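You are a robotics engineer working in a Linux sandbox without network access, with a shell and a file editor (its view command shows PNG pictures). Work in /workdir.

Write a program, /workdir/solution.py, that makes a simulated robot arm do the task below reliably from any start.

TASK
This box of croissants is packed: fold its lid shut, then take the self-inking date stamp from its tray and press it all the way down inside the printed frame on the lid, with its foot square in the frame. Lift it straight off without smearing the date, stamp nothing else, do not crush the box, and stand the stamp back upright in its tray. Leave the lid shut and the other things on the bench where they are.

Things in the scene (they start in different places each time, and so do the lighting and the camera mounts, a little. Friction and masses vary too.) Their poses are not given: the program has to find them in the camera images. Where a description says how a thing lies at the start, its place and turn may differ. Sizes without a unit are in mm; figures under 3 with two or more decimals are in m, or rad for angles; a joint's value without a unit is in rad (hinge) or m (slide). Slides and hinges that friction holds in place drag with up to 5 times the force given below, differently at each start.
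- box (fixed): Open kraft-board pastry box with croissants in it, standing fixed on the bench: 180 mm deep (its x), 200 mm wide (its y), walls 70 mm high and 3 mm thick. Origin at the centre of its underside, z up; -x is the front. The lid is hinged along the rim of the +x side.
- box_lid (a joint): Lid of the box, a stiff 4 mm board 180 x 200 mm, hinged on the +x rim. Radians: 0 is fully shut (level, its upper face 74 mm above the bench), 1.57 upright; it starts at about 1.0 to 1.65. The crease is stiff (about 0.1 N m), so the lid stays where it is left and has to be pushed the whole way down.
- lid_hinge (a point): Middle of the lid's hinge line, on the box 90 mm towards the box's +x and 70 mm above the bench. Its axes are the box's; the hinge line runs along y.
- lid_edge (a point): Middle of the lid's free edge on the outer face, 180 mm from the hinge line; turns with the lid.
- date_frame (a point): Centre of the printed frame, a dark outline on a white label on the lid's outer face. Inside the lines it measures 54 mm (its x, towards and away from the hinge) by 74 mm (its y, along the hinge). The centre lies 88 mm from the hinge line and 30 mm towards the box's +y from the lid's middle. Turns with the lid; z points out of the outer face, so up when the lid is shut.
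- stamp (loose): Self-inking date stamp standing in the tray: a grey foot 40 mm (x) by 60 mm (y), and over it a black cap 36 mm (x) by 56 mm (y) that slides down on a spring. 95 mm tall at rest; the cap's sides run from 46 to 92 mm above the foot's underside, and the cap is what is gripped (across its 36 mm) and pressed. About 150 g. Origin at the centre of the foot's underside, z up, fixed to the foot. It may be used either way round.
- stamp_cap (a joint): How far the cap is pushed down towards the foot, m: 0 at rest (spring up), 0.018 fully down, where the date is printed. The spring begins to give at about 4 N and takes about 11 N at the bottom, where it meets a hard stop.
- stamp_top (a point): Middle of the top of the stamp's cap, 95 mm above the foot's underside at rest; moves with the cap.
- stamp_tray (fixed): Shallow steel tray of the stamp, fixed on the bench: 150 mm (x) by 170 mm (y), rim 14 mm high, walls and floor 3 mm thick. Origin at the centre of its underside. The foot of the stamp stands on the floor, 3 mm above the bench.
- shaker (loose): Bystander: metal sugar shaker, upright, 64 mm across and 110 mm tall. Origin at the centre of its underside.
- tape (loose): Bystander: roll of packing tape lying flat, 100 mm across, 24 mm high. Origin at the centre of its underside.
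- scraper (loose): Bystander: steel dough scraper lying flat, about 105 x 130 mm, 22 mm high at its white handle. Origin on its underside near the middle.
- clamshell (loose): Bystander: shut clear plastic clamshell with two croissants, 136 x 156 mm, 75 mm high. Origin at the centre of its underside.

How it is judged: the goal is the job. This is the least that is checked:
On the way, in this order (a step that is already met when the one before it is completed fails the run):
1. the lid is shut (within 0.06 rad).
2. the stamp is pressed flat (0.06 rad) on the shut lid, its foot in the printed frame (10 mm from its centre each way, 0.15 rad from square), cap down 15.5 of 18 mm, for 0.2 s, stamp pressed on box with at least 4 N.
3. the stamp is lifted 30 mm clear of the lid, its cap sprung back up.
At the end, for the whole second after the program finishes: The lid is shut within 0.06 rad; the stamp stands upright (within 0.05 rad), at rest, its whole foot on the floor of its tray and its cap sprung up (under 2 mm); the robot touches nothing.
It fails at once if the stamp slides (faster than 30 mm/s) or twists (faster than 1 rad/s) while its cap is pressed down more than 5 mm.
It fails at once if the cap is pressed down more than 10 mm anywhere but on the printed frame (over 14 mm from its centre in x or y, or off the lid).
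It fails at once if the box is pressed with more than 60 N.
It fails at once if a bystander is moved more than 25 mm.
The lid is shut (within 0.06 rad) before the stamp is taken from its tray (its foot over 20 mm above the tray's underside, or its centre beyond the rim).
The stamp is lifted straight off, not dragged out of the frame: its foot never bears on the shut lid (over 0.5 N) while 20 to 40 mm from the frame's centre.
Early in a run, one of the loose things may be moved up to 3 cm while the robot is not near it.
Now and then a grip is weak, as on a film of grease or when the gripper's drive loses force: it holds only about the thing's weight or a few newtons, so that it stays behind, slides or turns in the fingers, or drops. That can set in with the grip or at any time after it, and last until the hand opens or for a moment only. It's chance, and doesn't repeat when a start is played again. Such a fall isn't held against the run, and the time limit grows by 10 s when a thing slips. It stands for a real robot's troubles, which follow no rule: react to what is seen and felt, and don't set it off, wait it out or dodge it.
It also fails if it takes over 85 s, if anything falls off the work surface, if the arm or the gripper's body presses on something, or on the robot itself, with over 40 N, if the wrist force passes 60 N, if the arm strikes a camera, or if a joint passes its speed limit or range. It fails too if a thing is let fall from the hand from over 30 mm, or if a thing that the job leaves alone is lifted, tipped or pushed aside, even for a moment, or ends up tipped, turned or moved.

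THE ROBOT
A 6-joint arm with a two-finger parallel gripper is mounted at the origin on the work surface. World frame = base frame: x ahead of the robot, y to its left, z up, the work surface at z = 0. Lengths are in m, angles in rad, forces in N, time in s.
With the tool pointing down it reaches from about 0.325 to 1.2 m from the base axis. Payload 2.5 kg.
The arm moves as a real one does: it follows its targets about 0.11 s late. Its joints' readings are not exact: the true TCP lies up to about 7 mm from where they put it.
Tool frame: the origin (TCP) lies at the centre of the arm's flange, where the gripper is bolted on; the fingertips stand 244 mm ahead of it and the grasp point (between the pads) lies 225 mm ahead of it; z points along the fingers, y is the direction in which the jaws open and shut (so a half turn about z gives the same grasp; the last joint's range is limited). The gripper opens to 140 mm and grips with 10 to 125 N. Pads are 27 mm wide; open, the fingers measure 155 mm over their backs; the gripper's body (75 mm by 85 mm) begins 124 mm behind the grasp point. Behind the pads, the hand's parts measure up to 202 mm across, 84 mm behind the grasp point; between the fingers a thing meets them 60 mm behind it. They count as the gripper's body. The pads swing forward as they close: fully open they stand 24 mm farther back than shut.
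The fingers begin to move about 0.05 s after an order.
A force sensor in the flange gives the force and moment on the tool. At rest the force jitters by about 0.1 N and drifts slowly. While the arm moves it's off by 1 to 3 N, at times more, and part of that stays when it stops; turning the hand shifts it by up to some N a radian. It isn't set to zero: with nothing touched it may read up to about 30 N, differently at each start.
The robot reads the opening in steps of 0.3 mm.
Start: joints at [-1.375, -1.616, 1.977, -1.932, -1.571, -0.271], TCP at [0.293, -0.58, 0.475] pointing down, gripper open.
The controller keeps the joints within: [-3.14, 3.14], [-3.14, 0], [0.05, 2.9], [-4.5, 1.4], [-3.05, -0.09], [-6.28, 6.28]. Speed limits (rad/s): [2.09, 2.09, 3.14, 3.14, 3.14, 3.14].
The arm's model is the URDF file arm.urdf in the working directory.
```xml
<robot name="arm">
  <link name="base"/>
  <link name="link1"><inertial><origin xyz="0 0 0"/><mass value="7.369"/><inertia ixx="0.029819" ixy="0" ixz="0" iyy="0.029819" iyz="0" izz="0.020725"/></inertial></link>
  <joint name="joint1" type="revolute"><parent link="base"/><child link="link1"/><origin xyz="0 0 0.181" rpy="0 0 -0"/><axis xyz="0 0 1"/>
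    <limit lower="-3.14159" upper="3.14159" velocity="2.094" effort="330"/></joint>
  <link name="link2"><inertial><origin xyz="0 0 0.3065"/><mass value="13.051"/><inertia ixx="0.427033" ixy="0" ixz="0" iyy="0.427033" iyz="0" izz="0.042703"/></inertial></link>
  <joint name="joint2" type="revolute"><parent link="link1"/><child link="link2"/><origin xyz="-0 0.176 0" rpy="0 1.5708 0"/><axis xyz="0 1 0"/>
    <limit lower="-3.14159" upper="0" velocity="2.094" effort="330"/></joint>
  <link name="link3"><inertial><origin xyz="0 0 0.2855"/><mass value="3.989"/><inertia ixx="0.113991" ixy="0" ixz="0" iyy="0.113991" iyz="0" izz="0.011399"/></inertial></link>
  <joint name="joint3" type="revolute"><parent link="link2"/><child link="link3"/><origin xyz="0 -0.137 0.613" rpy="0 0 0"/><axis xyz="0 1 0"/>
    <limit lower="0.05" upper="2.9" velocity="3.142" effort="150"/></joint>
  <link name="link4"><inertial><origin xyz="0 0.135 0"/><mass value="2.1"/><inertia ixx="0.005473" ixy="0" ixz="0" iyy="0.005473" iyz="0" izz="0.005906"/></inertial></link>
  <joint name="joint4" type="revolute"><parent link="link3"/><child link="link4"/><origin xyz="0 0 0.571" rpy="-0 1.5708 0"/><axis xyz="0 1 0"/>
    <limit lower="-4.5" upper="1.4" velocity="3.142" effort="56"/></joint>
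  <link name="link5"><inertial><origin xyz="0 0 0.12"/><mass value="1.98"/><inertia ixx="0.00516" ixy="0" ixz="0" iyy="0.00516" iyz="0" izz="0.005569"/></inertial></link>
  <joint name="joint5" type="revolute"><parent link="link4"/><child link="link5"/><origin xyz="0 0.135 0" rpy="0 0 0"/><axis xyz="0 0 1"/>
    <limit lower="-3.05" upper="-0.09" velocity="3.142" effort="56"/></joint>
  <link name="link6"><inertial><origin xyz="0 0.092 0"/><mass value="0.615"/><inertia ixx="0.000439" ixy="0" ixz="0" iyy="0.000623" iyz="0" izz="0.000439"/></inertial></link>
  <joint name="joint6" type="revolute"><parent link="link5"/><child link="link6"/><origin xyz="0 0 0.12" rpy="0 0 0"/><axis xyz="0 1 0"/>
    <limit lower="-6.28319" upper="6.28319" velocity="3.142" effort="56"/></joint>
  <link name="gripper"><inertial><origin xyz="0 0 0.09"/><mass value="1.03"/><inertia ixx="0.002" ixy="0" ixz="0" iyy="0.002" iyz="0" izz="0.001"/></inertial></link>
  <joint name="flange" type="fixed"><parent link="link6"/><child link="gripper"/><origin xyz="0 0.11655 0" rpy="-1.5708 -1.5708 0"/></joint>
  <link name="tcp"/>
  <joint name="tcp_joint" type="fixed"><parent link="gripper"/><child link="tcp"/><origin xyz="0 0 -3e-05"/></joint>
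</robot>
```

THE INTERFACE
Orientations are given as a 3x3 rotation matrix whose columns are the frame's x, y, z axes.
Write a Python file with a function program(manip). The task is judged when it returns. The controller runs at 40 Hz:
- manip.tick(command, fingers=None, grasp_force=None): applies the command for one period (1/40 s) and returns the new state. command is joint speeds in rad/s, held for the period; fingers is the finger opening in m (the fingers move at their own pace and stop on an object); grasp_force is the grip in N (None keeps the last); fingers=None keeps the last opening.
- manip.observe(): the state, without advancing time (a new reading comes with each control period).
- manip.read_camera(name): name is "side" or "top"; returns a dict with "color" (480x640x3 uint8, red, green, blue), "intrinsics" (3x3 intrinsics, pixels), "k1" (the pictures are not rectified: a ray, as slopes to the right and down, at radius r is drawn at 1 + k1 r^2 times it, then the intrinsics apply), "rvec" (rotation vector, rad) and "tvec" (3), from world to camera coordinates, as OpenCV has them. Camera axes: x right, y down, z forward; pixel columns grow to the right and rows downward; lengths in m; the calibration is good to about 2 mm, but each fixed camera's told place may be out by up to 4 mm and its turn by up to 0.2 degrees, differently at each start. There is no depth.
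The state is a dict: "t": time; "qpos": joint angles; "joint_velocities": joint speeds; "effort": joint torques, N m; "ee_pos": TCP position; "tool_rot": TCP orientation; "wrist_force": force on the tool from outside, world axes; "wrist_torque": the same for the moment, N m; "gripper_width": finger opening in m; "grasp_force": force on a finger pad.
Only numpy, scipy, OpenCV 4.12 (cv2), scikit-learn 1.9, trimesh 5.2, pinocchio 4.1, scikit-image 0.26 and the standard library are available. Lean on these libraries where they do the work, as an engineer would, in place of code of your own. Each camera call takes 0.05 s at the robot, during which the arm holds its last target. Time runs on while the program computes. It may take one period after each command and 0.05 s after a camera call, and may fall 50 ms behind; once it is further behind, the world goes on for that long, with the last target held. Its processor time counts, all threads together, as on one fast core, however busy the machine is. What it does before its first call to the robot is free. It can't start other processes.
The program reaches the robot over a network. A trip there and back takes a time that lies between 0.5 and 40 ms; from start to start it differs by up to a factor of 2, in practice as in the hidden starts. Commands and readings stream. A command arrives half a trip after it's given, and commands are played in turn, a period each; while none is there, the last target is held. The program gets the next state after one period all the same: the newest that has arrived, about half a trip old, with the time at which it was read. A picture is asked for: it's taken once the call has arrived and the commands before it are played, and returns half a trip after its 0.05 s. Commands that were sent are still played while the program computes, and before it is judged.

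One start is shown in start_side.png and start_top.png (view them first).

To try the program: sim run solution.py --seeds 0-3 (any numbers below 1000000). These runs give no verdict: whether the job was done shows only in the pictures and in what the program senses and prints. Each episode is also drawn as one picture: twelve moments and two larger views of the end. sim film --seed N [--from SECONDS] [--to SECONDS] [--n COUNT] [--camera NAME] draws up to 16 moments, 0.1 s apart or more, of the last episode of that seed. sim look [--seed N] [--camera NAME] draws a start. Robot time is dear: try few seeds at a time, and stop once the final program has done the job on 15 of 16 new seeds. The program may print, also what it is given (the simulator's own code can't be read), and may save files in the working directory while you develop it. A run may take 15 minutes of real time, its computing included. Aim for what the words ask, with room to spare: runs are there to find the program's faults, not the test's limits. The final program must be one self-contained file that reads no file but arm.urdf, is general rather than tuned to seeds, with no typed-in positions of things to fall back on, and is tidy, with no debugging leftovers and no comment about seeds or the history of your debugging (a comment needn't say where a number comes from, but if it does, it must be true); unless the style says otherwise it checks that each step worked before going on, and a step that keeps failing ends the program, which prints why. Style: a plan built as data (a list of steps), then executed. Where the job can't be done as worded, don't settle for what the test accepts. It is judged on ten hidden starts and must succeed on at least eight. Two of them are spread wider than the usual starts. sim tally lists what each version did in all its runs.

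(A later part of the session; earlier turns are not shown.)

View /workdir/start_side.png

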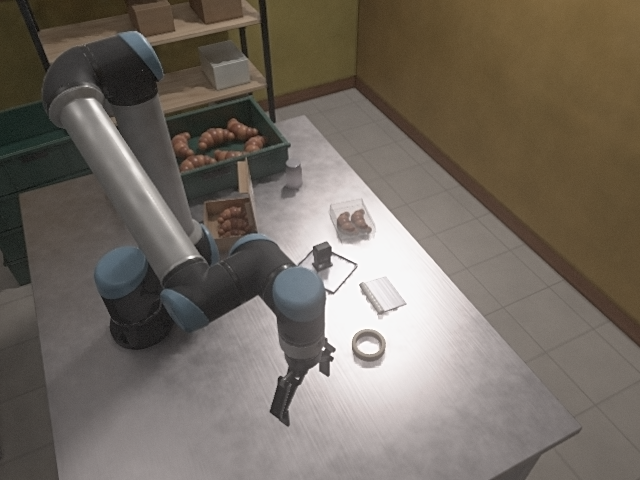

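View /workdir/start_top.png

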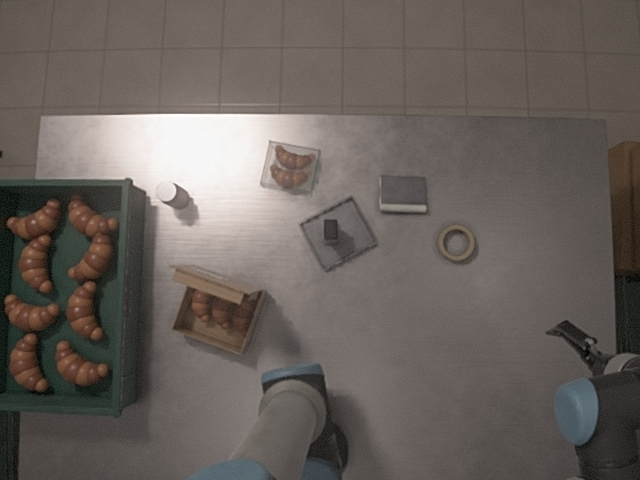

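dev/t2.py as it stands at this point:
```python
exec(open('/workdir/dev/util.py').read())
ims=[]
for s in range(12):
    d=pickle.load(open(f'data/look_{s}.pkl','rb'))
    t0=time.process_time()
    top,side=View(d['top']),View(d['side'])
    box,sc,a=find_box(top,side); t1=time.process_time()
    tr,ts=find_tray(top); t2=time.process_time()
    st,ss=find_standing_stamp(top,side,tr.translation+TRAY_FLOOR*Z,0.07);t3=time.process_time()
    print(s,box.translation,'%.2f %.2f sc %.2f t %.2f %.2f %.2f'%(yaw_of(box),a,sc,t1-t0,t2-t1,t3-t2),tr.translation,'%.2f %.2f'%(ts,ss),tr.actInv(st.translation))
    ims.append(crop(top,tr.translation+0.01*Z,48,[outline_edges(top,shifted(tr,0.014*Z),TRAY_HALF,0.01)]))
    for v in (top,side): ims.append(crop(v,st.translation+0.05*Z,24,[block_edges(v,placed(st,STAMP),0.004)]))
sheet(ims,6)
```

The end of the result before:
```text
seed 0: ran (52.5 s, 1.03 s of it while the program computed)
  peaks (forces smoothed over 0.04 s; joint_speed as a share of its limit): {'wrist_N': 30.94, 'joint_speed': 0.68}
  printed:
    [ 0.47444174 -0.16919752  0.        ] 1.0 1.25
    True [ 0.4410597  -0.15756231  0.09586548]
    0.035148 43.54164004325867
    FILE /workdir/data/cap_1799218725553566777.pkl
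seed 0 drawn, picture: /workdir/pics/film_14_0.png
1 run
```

View /workdir/pics/film_14_0.png

```bash
cd /workdir; cat > dev/t3.py <<'E'
exec(open('/workdir/dev/util.py').read())
d=pickle.load(open('data/ex_0.pkl','rb'))
ims=[]
for k in range(4):
    sh,s,h=d['pics']['show%d'%k]; h=pin.SE3(h); v=View(sh[0])
    st=h*pose([0,0,.07],np.c_[Y,X,-Z])
    ims.append(crop(v,h.translation,100,[block_edges(v,placed(st,STAMP),0.004)],size=800,gain=2))
sheet(ims,2)
ims=[];box=pin.SE3(d['box'])
for n in ('shut','high','hover','pressed'):
    sh,s,h=d['pics'][n]
    for i in (0,1): ims.append(crop(View(sh[i]),apply(box,FRAME_CENTRE)+.03*Z,55,size=440))
for n in ('above','around','gripped','lifted'):
    sh,s,h=d['pics'][n]
    ims.append(crop(View(sh[1]),d['st'][:3,3]+.12*Z,55,size=440))
sheet(ims,4,'z2')
last=None
for i,(t,q,s) in enumerate(d['log']):
    if t in('shut','press','grip','lift','up','down') and i%{'shut':2,'press':3,'grip':2}.get(t,6)==0:
        print(t,'%.2f'%s['t'],'z %.4f'%(s['ee_pos'][2]-.225),np.round(s['wrist_force'],1),np.round(s['wrist_torque'],2),'%.4f %.1f'%(s['gripper_width'],s['grasp_force']), '%.4f'%np.abs(q-s['qpos']).max())
E
python dev/t3.py
```

View /workdir/pics/z.png

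View /workdir/pics/z2.png

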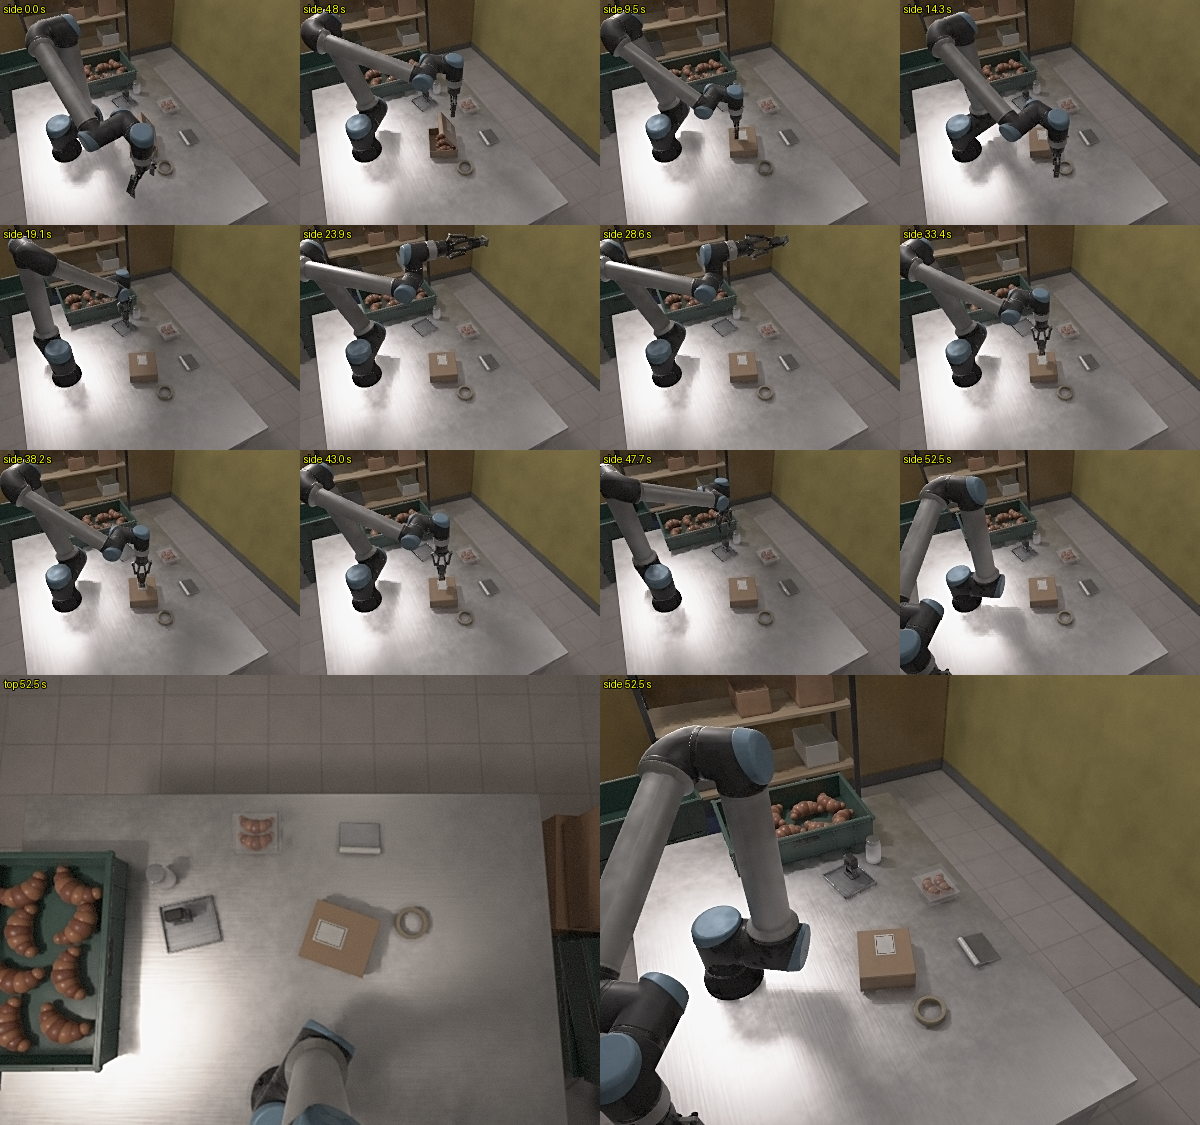

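```text
shut 7.97 z 0.1071 [  0.6   9.1 -15.7] [ 0.13 -0.17  0.04] 0.0000 0.5 0.0011
shut 8.03 z 0.1069 [  0.5   9.2 -15.7] [ 0.16 -0.08  0.05] 0.0000 0.5 0.0018
shut 8.07 z 0.1065 [  0.6   9.7 -15.7] [ 0.17 -0.03  0.05] 0.0000 0.5 0.0022
shut 8.12 z 0.1060 [ -0.2   9.4 -15.4] [0.17 0.04 0.05] 0.0000 0.5 0.0023
shut 8.18 z 0.1056 [ -0.5   9.4 -15.4] [0.18 0.1  0.04] 0.0000 0.5 0.0024
shut 8.22 z 0.1050 [ -0.9   9.  -15. ] [0.17 0.2  0.05] 0.0000 0.5 0.0024
shut 8.28 z 0.1046 [ -0.9   9.  -15.3] [0.19 0.25 0.04] 0.0000 0.5 0.0024
shut 8.32 z 0.1040 [ -1.3   8.1 -14.7] [0.18 0.3  0.05] 0.0000 0.5 0.0025
shut 8.38 z 0.1035 [ -1.4   8.4 -15.4] [0.19 0.34 0.05] 0.0000 0.5 0.0025
shut 8.43 z 0.1030 [ -1.6   8.8 -15.1] [0.22 0.37 0.06] 0.0000 0.5 0.0025
shut 8.47 z 0.1025 [ -1.6   8.8 -15.1] [0.22 0.41 0.05] 0.0000 0.5 0.0026
shut 8.53 z 0.1020 [ -1.5   9.2 -15.5] [0.23 0.42 0.06] 0.0000 0.5 0.0026
shut 8.57 z 0.1015 [ -1.5   9.  -15.7] [0.24 0.45 0.06] 0.0000 0.5 0.0026
shut 8.62 z 0.1010 [ -1.6   8.4 -15.8] [0.23 0.47 0.05] 0.0000 0.5 0.0026
shut 8.68 z 0.1005 [ -1.6   8.8 -15.7] [0.25 0.43 0.05] 0.0000 0.5 0.0026
shut 8.72 z 0.1000 [ -1.3   9.1 -15.2] [0.27 0.48 0.05] 0.0000 0.5 0.0026
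shut 8.78 z 0.0995 [ -0.6   9.  -15.6] [0.26 0.44 0.06] 0.0000 0.5 0.0026
shut 8.82 z 0.0990 [ -1.6   9.4 -16. ] [0.26 0.47 0.05] 0.0000 0.5 0.0026
shut 8.88 z 0.0985 [ -1.7   9.2 -15.9] [0.28 0.46 0.05] 0.0000 0.5 0.0026
shut 8.93 z 0.0980 [ -1.8   9.1 -15. ] [0.28 0.46 0.06] 0.0000 0.5 0.0026
shut 8.97 z 0.0976 [ -1.8   8.4 -15. ] [0.26 0.5  0.04] 0.0000 0.5 0.0027
shut 9.03 z 0.0971 [ -2.2   8.7 -15. ] [0.25 0.52 0.04] 0.0000 0.6 0.0026
shut 9.07 z 0.0965 [ -2.2   8.5 -15.1] [0.27 0.5  0.06] 0.0000 0.6 0.0027
shut 9.12 z 0.0961 [ -2.7   9.3 -12.4] [0.38 0.72 0.06] 0.0000 2.0 0.0026
shut 9.18 z 0.0957 [-8.4 13.1 -0.5] [1.71 2.75 0.05] 0.0000 7.9 0.0021
shut 9.22 z 0.0955 [-12.3  15.5   7.1] [2.68 4.13 0.07] 0.0000 11.8 0.0014
shut 9.28 z 0.0955 [-13.7  16.9  10.1] [3.06 4.67 0.06] 0.0000 13.0 0.0012
shut 9.32 z 0.0954 [-14.2  17.1  10.5] [3.17 4.85 0.07] 0.0000 13.3 0.0011
shut 9.38 z 0.0955 [-14.1  17.2  10.6] [3.19 4.9  0.07] 0.0000 13.3 0.0010
shut 9.43 z 0.0955 [-14.3  17.1  10.5] [3.2  4.92 0.06] 0.0000 13.3 0.0011
shut 9.47 z 0.0955 [-14.2  17.2  10.5] [3.17 4.91 0.07] 0.0000 13.3 0.0010
shut 9.53 z 0.0954 [-14.2  17.1  10.4] [3.2  4.89 0.07] 0.0000 13.3 0.0011
down 16.48 z 0.1728 [  0.7  -4.5 -16.7] [-0.13 -0.2   0.04] 0.0699 0.0 0.0024
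down 16.63 z 0.1694 [  0.2  -4.2 -16.3] [-0.11 -0.17  0.04] 0.0699 0.0 0.0110
down 16.78 z 0.1586 [ -0.   -4.7 -16. ] [-0.14 -0.2   0.06] 0.0699 0.0 0.0213
down 16.93 z 0.1406 [  1.1  -5.8 -16.7] [-0.14 -0.18  0.05] 0.0699 0.0 0.0283
down 17.08 z 0.1189 [  0.3  -5.5 -14.8] [-0.13 -0.17  0.04] 0.0699 0.0 0.0295
down 17.23 z 0.0980 [  0.7  -5.5 -16.8] [-0.15 -0.18  0.04] 0.0699 0.0 0.0241
down 17.38 z 0.0825 [  0.4  -5.4 -17.8] [-0.14 -0.21  0.05] 0.0699 0.0 0.0141
down 17.53 z 0.0748 [  0.2  -4.6 -18.5] [-0.14 -0.2   0.04] 0.0699 0.0 0.0041
down 17.68 z 0.0731 [ -0.5  -4.6 -17.3] [-0.14 -0.2   0.04] 0.0699 0.0 0.0003
grip 18.05 z 0.0730 [ -0.2  -4.5 -17. ] [-0.12 -0.17  0.04] 0.0699 0.0 0.0001
grip 18.10 z 0.0730 [ -0.1  -4.5 -17.3] [-0.15 -0.19  0.06] 0.0602 0.0 0.0001
grip 18.15 z 0.0730 [ -0.1  -4.5 -17.1] [-0.11 -0.18  0.04] 0.0477 0.0 0.0001
grip 18.20 z 0.0731 [ -5.9  -4.3 -14.6] [-0.07  1.46  0.06] 0.0355 17.0 0.0001
grip 18.25 z 0.0732 [ -1.6  -5.3 -13.6] [-0.29  0.14  0.05] 0.0351 43.5 0.0002
grip 18.30 z 0.0732 [ -0.9  -5.3 -13.7] [-0.27  0.1   0.03] 0.0351 43.5 0.0002
grip 18.35 z 0.0732 [ -1.2  -5.3 -13.9] [-0.29  0.09  0.04] 0.0351 43.5 0.0003
grip 18.40 z 0.0732 [ -1.1  -5.3 -13.8] [-0.3   0.09  0.05] 0.0351 43.5 0.0002
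grip 18.45 z 0.0732 [ -1.3  -5.4 -13.8] [-0.29  0.1   0.05] 0.0351 43.5 0.0002
grip 18.50 z 0.0732 [ -1.3  -5.5 -13.7] [-0.28  0.11  0.05] 0.0351 43.5 0.0002
grip 18.55 z 0.0732 [ -1.1  -5.2 -13.7] [-0.27  0.1   0.05] 0.0351 43.5 0.0002
grip 18.60 z 0.0732 [ -1.4  -5.3 -13.6] [-0.3   0.1   0.04] 0.0351 43.5 0.0002
lift 18.86 z 0.0732 [ -1.1  -5.1 -13.7] [-0.28  0.07  0.05] 0.0351 43.5 0.0009
lift 19.01 z 0.0771 [ -0.3  -5.4 -21.2] [-0.12 -0.18  0.05] 0.0351 43.0 0.0261
lift 19.16 z 0.1042 [ -1.6  -5.  -19.5] [-0.12 -0.22  0.03] 0.0351 43.0 0.0603
lift 19.31 z 0.1522 [ -1.6  -5.3 -18.5] [-0.12 -0.22  0.03] 0.0351 43.0 0.0628
lift 19.46 z 0.1949 [ -0.6  -4.1 -16.5] [-0.12 -0.2   0.04] 0.0351 43.0 0.0319
lift 19.61 z 0.2117 [  0.7  -3.8 -17.8] [-0.12 -0.22  0.06] 0.0351 43.0 0.0042
lift 19.76 z 0.2130 [  0.2  -4.5 -18.2] [-0.11 -0.2   0.04] 0.0351 43.0 0.0003
lift 19.91 z 0.2129 [  0.2  -4.6 -18.2] [-0.13 -0.21  0.04] 0.0351 43.0 0.0001
lift 20.06 z 0.2129 [  0.4  -4.6 -18.1] [-0.14 -0.2   0.05] 0.0351 43.0 0.0001
press 34.73 z 0.1559 [ -2.5  -1.9 -17.9] [-0.16 -0.06  0.02] 0.0351 43.0 0.0007
press 34.80 z 0.1557 [ -2.6  -1.9 -18. ] [-0.16 -0.07  0.03] 0.0351 43.0 0.0012
press 34.88 z 0.1553 [ -2.7  -1.5 -17.7] [-0.17 -0.07  0.02] 0.0351 43.0 0.0014
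press 34.95 z 0.1548 [ -2.4  -2.2 -18.2] [-0.15 -0.07  0.05] 0.0351 43.0 0.0014
press 35.02 z 0.1544 [ -2.5  -1.6 -18.5] [-0.14 -0.06  0.03] 0.0351 43.0 0.0014
press 35.10 z 0.1539 [ -2.1  -1.9 -18.2] [-0.15 -0.09  0.04] 0.0351 43.0 0.0014
press 35.17 z 0.1535 [ -2.6  -2.1 -18.4] [-0.15 -0.06  0.04] 0.0351 43.0 0.0014
press 35.25 z 0.1530 [ -3.   -2.1 -17.7] [-0.16 -0.06  0.04] 0.0351 43.0 0.0014
press 35.33 z 0.1526 [ -3.   -2.  -17.9] [-0.16 -0.05  0.04] 0.0351 43.0 0.0014
press 35.40 z 0.1521 [ -2.8  -2.2 -18.3] [-0.15 -0.06  0.03] 0.0351 43.0 0.0014
press 35.48 z 0.1517 [ -3.4  -2.2 -18.2] [-0.15 -0.05  0.03] 0.0351 43.0 0.0014
press 35.55 z 0.1513 [ -2.9  -2.4 -17.9] [-0.17 -0.06  0.03] 0.0351 43.0 0.0014
press 35.62 z 0.1508 [ -2.6  -2.3 -17.8] [-0.18 -0.05  0.03] 0.0351 43.0 0.0014
press 35.70 z 0.1504 [ -3.1  -2.1 -18. ] [-0.17 -0.07  0.04] 0.0351 43.0 0.0014
press 35.77 z 0.1499 [ -2.7  -2.  -18.1] [-0.16 -0.05  0.04] 0.0351 43.0 0.0014
press 35.85 z 0.1494 [ -3.6  -1.9 -17.9] [-0.16 -0.04  0.03] 0.0351 43.0 0.0014
press 35.92 z 0.1490 [ -3.4  -2.2 -17.6] [-0.17 -0.05  0.04] 0.0351 43.0 0.0014
press 36.00 z 0.1485 [ -3.   -2.1 -17.1] [-0.15 -0.04  0.03] 0.0351 43.0 0.0014
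press 36.08 z 0.1481 [ -2.7  -1.9 -17.3] [-0.16 -0.06  0.03] 0.0351 43.0 0.0014
press 36.15 z 0.1477 [ -3.   -1.9 -17.4] [-0.15 -0.06  0.03] 0.0351 43.0 0.0014
press 36.23 z 0.1472 [ -2.3  -1.7 -17.8] [-0.13 -0.07  0.03] 0.0351 43.0 0.0014
press 36.30 z 0.1467 [ -2.6  -1.6 -18.1] [-0.13 -0.06  0.03] 0.0351 43.0 0.0014
press 36.38 z 0.1463 [ -3.   -2.  -17.8] [-0.15 -0.05  0.03] 0.0351 43.0 0.0015
press 36.45 z 0.1458 [ -3.2  -1.9 -18.2] [-0.16 -0.06  0.04] 0.0351 43.0 0.0015
press 36.52 z 0.1454 [ -2.6  -1.8 -18.1] [-0.13 -0.05  0.03] 0.0351 43.0 0.0014
press 36.60 z 0.1450 [ -2.8  -1.4 -17.9] [-0.14 -0.05  0.03] 0.0351 43.0 0.0015
press 36.67 z 0.1445 [ -3.   -1.8 -18. ] [-0.14 -0.04  0.05] 0.0351 43.0 0.0015
press 36.75 z 0.1441 [ -4.8  -0.4 -13. ] [0.29 0.51 0.01] 0.0351 43.6 0.0015
press 36.83 z 0.1438 [ -4.2  -0.4 -12.3] [ 0.25  0.5  -0.01] 0.0351 43.6 0.0014
press 36.90 z 0.1434 [ -4.   -0.3 -12.2] [ 0.29  0.53 -0.01] 0.0351 43.6 0.0014
press 36.98 z 0.1430 [ -4.2  -0.1 -12.1] [0.31 0.55 0.01] 0.0351 43.6 0.0015
press 37.05 z 0.1426 [ -4.2  -0.6 -12.4] [ 0.33  0.59 -0.  ] 0.0351 43.6 0.0015
press 37.12 z 0.1421 [ -4.4  -0.4 -11.6] [0.36 0.59 0.  ] 0.0351 43.6 0.0015
press 37.20 z 0.1416 [ -4.3  -1.  -11.6] [ 0.35  0.64 -0.01] 0.0351 43.7 0.0015
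press 37.27 z 0.1412 [ -4.6  -0.8 -11.3] [0.39 0.67 0.02] 0.0351 43.7 0.0015
press 37.35 z 0.1408 [ -4.7  -0.5 -11.2] [0.39 0.68 0.01] 0.0351 43.7 0.0015
press 37.42 z 0.1403 [ -4.3  -0.5 -11.1] [0.45 0.71 0.01] 0.0351 43.7 0.0015
press 37.50 z 0.1398 [ -4.4  -0.8 -11. ] [ 0.45  0.75 -0.02] 0.0351 43.7 0.0015
press 37.58 z 0.1394 [ -4.5  -0.5 -10.9] [ 0.42  0.67 -0.01] 0.0351 43.8 0.0015
press 37.65 z 0.1390 [ -5.1  -0.5 -10.4] [0.48 0.77 0.02] 0.0351 43.8 0.0015
press 37.73 z 0.1386 [ -5.1  -0.5 -10.3] [0.49 0.82 0.01] 0.0351 43.8 0.0015
press 37.80 z 0.1381 [ -5.4   0.1 -10.1] [ 0.52  0.85 -0.02] 0.0351 43.8 0.0015
press 37.88 z 0.1377 [-5.2  0.1 -9.9] [0.52 0.86 0.  ] 0.0351 43.8 0.0016
press 37.95 z 0.1372 [-5.   0.5 -9.7] [ 0.57  0.85 -0.02] 0.0351 43.8 0.0015
press 38.02 z 0.1368 [-5.8  0.7 -9.6] [ 0.6   0.89 -0.02] 0.0351 43.9 0.0015
press 38.10 z 0.1363 [-5.3  0.3 -9.2] [ 0.61  0.89 -0.02] 0.0351 43.9 0.0016
press 38.17 z 0.1359 [-5.3 -0.1 -9.5] [ 0.58  0.9  -0.01] 0.0351 43.9 0.0015
press 38.25 z 0.1355 [-5.2 -0.3 -9.4] [ 0.58  0.92 -0.02] 0.0351 43.9 0.0015
press 38.33 z 0.1350 [-4.4  0.5 -9. ] [ 0.63  0.93 -0.03] 0.0351 43.9 0.0015
press 38.40 z 0.1346 [-5.2  0.2 -8.6] [0.64 0.97 0.  ] 0.0351 43.9 0.0016
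press 38.48 z 0.1341 [-5.   0.5 -8.8] [ 0.66  0.98 -0.  ] 0.0351 43.9 0.0015
press 38.55 z 0.1337 [-5.3  0.8 -8.6] [ 0.68  1.   -0.03] 0.0351 43.9 0.0016
press 38.62 z 0.1333 [-5.7  0.5 -9. ] [ 0.71  1.02 -0.01] 0.0351 44.0 0.0016
press 38.70 z 0.1328 [-5.2  1.  -8.7] [ 0.72  1.04 -0.01] 0.0351 44.0 0.0016
press 38.77 z 0.1324 [-5.3  0.9 -8.3] [ 0.7   1.03 -0.03] 0.0351 44.0 0.0016
press 38.85 z 0.1319 [-5.5  0.7 -8.3] [0.72 1.05 0.  ] 0.0351 44.0 0.0016
press 38.92 z 0.1315 [-5.3  1.1 -7.9] [ 0.75  1.08 -0.  ] 0.0351 44.0 0.0016
press 39.00 z 0.1310 [-5.9  1.4 -7.6] [ 0.79  1.12 -0.03] 0.0351 44.0 0.0016
press 39.08 z 0.1306 [-5.7  1.7 -7.5] [ 0.73  1.04 -0.02] 0.0351 44.1 0.0016
press 39.15 z 0.1302 [-6.1  2.2 -7.4] [ 0.81  1.13 -0.01] 0.0351 44.1 0.0016
press 39.23 z 0.1297 [-6.7  2.  -7.3] [ 0.82  1.15 -0.01] 0.0351 44.1 0.0016
press 39.30 z 0.1293 [-6.3  1.4 -7. ] [ 0.85  1.19 -0.02] 0.0351 44.1 0.0016
press 39.38 z 0.1288 [-6.3  2.  -6.5] [ 0.88  1.21 -0.02] 0.0351 44.1 0.0015
press 39.45 z 0.1284 [-6.4  1.3 -6.3] [ 0.85  1.2  -0.01] 0.0351 44.1 0.0015
press 39.52 z 0.1280 [-6.3  1.7 -6.4] [ 0.88  1.22 -0.  ] 0.0351 44.1 0.0016
press 39.60 z 0.1275 [-6.2  2.  -6. ] [ 0.89  1.25 -0.01] 0.0351 44.1 0.0016
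press 39.67 z 0.1271 [-6.5  2.  -5.4] [ 0.92  1.28 -0.01] 0.0351 44.1 0.0016
press 39.75 z 0.1266 [-6.4  1.7 -5.7] [ 0.92  1.3  -0.03] 0.0351 44.1 0.0016
press 39.83 z 0.1262 [-6.3  1.7 -5.5] [ 0.93  1.28 -0.01] 0.0351 44.2 0.0015
press 39.90 z 0.1258 [-7.   2.9 -0.1] [ 1.2   1.61 -0.02] 0.0351 44.8 0.0016
press 39.98 z 0.1257 [-8.5  3.4  3.1] [ 1.4   2.03 -0.  ] 0.0351 45.1 0.0012
press 40.05 z 0.1257 [-8.8  3.7  3.5] [ 1.42  2.12 -0.02] 0.0351 45.1 0.0012
press 40.12 z 0.1257 [-8.9  3.6  3.6] [ 1.47  2.19 -0.  ] 0.0351 45.2 0.0012
press 40.20 z 0.1257 [-8.8  3.7  3.6] [ 1.46  2.17 -0.01] 0.0351 45.2 0.0011
press 40.27 z 0.1257 [-8.7  3.4  3.6] [1.47 2.18 0.  ] 0.0351 45.2 0.0012
press 40.35 z 0.1257 [-8.7  3.4  3.4] [ 1.47  2.19 -0.01] 0.0351 45.2 0.0012
press 40.42 z 0.1257 [-8.8  3.6  3.7] [ 1.48  2.2  -0.01] 0.0351 45.2 0.0011
press 40.50 z 0.1257 [-8.9  3.5  3.6] [ 1.46  2.19 -0.01] 0.0351 45.2 0.0012
up 40.78 z 0.1257 [-8.7  3.5  3.4] [1.47 2.17 0.  ] 0.0351 45.2 0.0011
up 40.93 z 0.1259 [-5.1  0.7 -6.2] [ 0.43  0.69 -0.  ] 0.0351 44.2 0.0024
up 41.08 z 0.1281 [-3.9 -0.2 -7.3] [ 0.22  0.28 -0.01] 0.0351 44.0 0.0073
up 41.23 z 0.1336 [ -2.8  -1.5 -10. ] [-0.08 -0.07  0.04] 0.0351 43.8 0.0127
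up 41.38 z 0.1425 [ -1.2  -2.7 -13.9] [-0.49 -0.55  0.07] 0.0351 43.4 0.0174
up 41.53 z 0.1537 [ -2.6  -2.2 -18.3] [-0.14 -0.08  0.03] 0.0351 43.1 0.0197
up 41.68 z 0.1672 [ -3.3  -2.6 -19.2] [-0.17 -0.04  0.06] 0.0351 43.1 0.0203
up 41.83 z 0.1809 [ -3.9  -2.8 -18.9] [-0.16 -0.06  0.03] 0.0351 43.1 0.0188
up 41.98 z 0.1934 [ -2.7  -2.6 -18.9] [-0.17 -0.05  0.05] 0.0351 43.1 0.0154
up 42.13 z 0.2032 [ -2.8  -2.7 -18.5] [-0.16 -0.05  0.03] 0.0351 43.1 0.0107
up 42.28 z 0.2099 [ -2.6  -2.6 -18.3] [-0.15 -0.07  0.05] 0.0351 43.1 0.0058
up 42.43 z 0.2131 [ -2.7  -2.  -18.2] [-0.15 -0.08  0.03] 0.0351 43.1 0.0018
up 42.58 z 0.2139 [ -2.8  -2.  -18.1] [-0.16 -0.07  0.03] 0.0351 43.1 0.0002
up 42.73 z 0.2139 [ -2.8  -1.9 -18.3] [-0.14 -0.07  0.04] 0.0351 43.1 0.0001
up 42.88 z 0.2139 [ -2.7  -2.  -18.3] [-0.14 -0.06  0.02] 0.0351 43.1 0.0002
```

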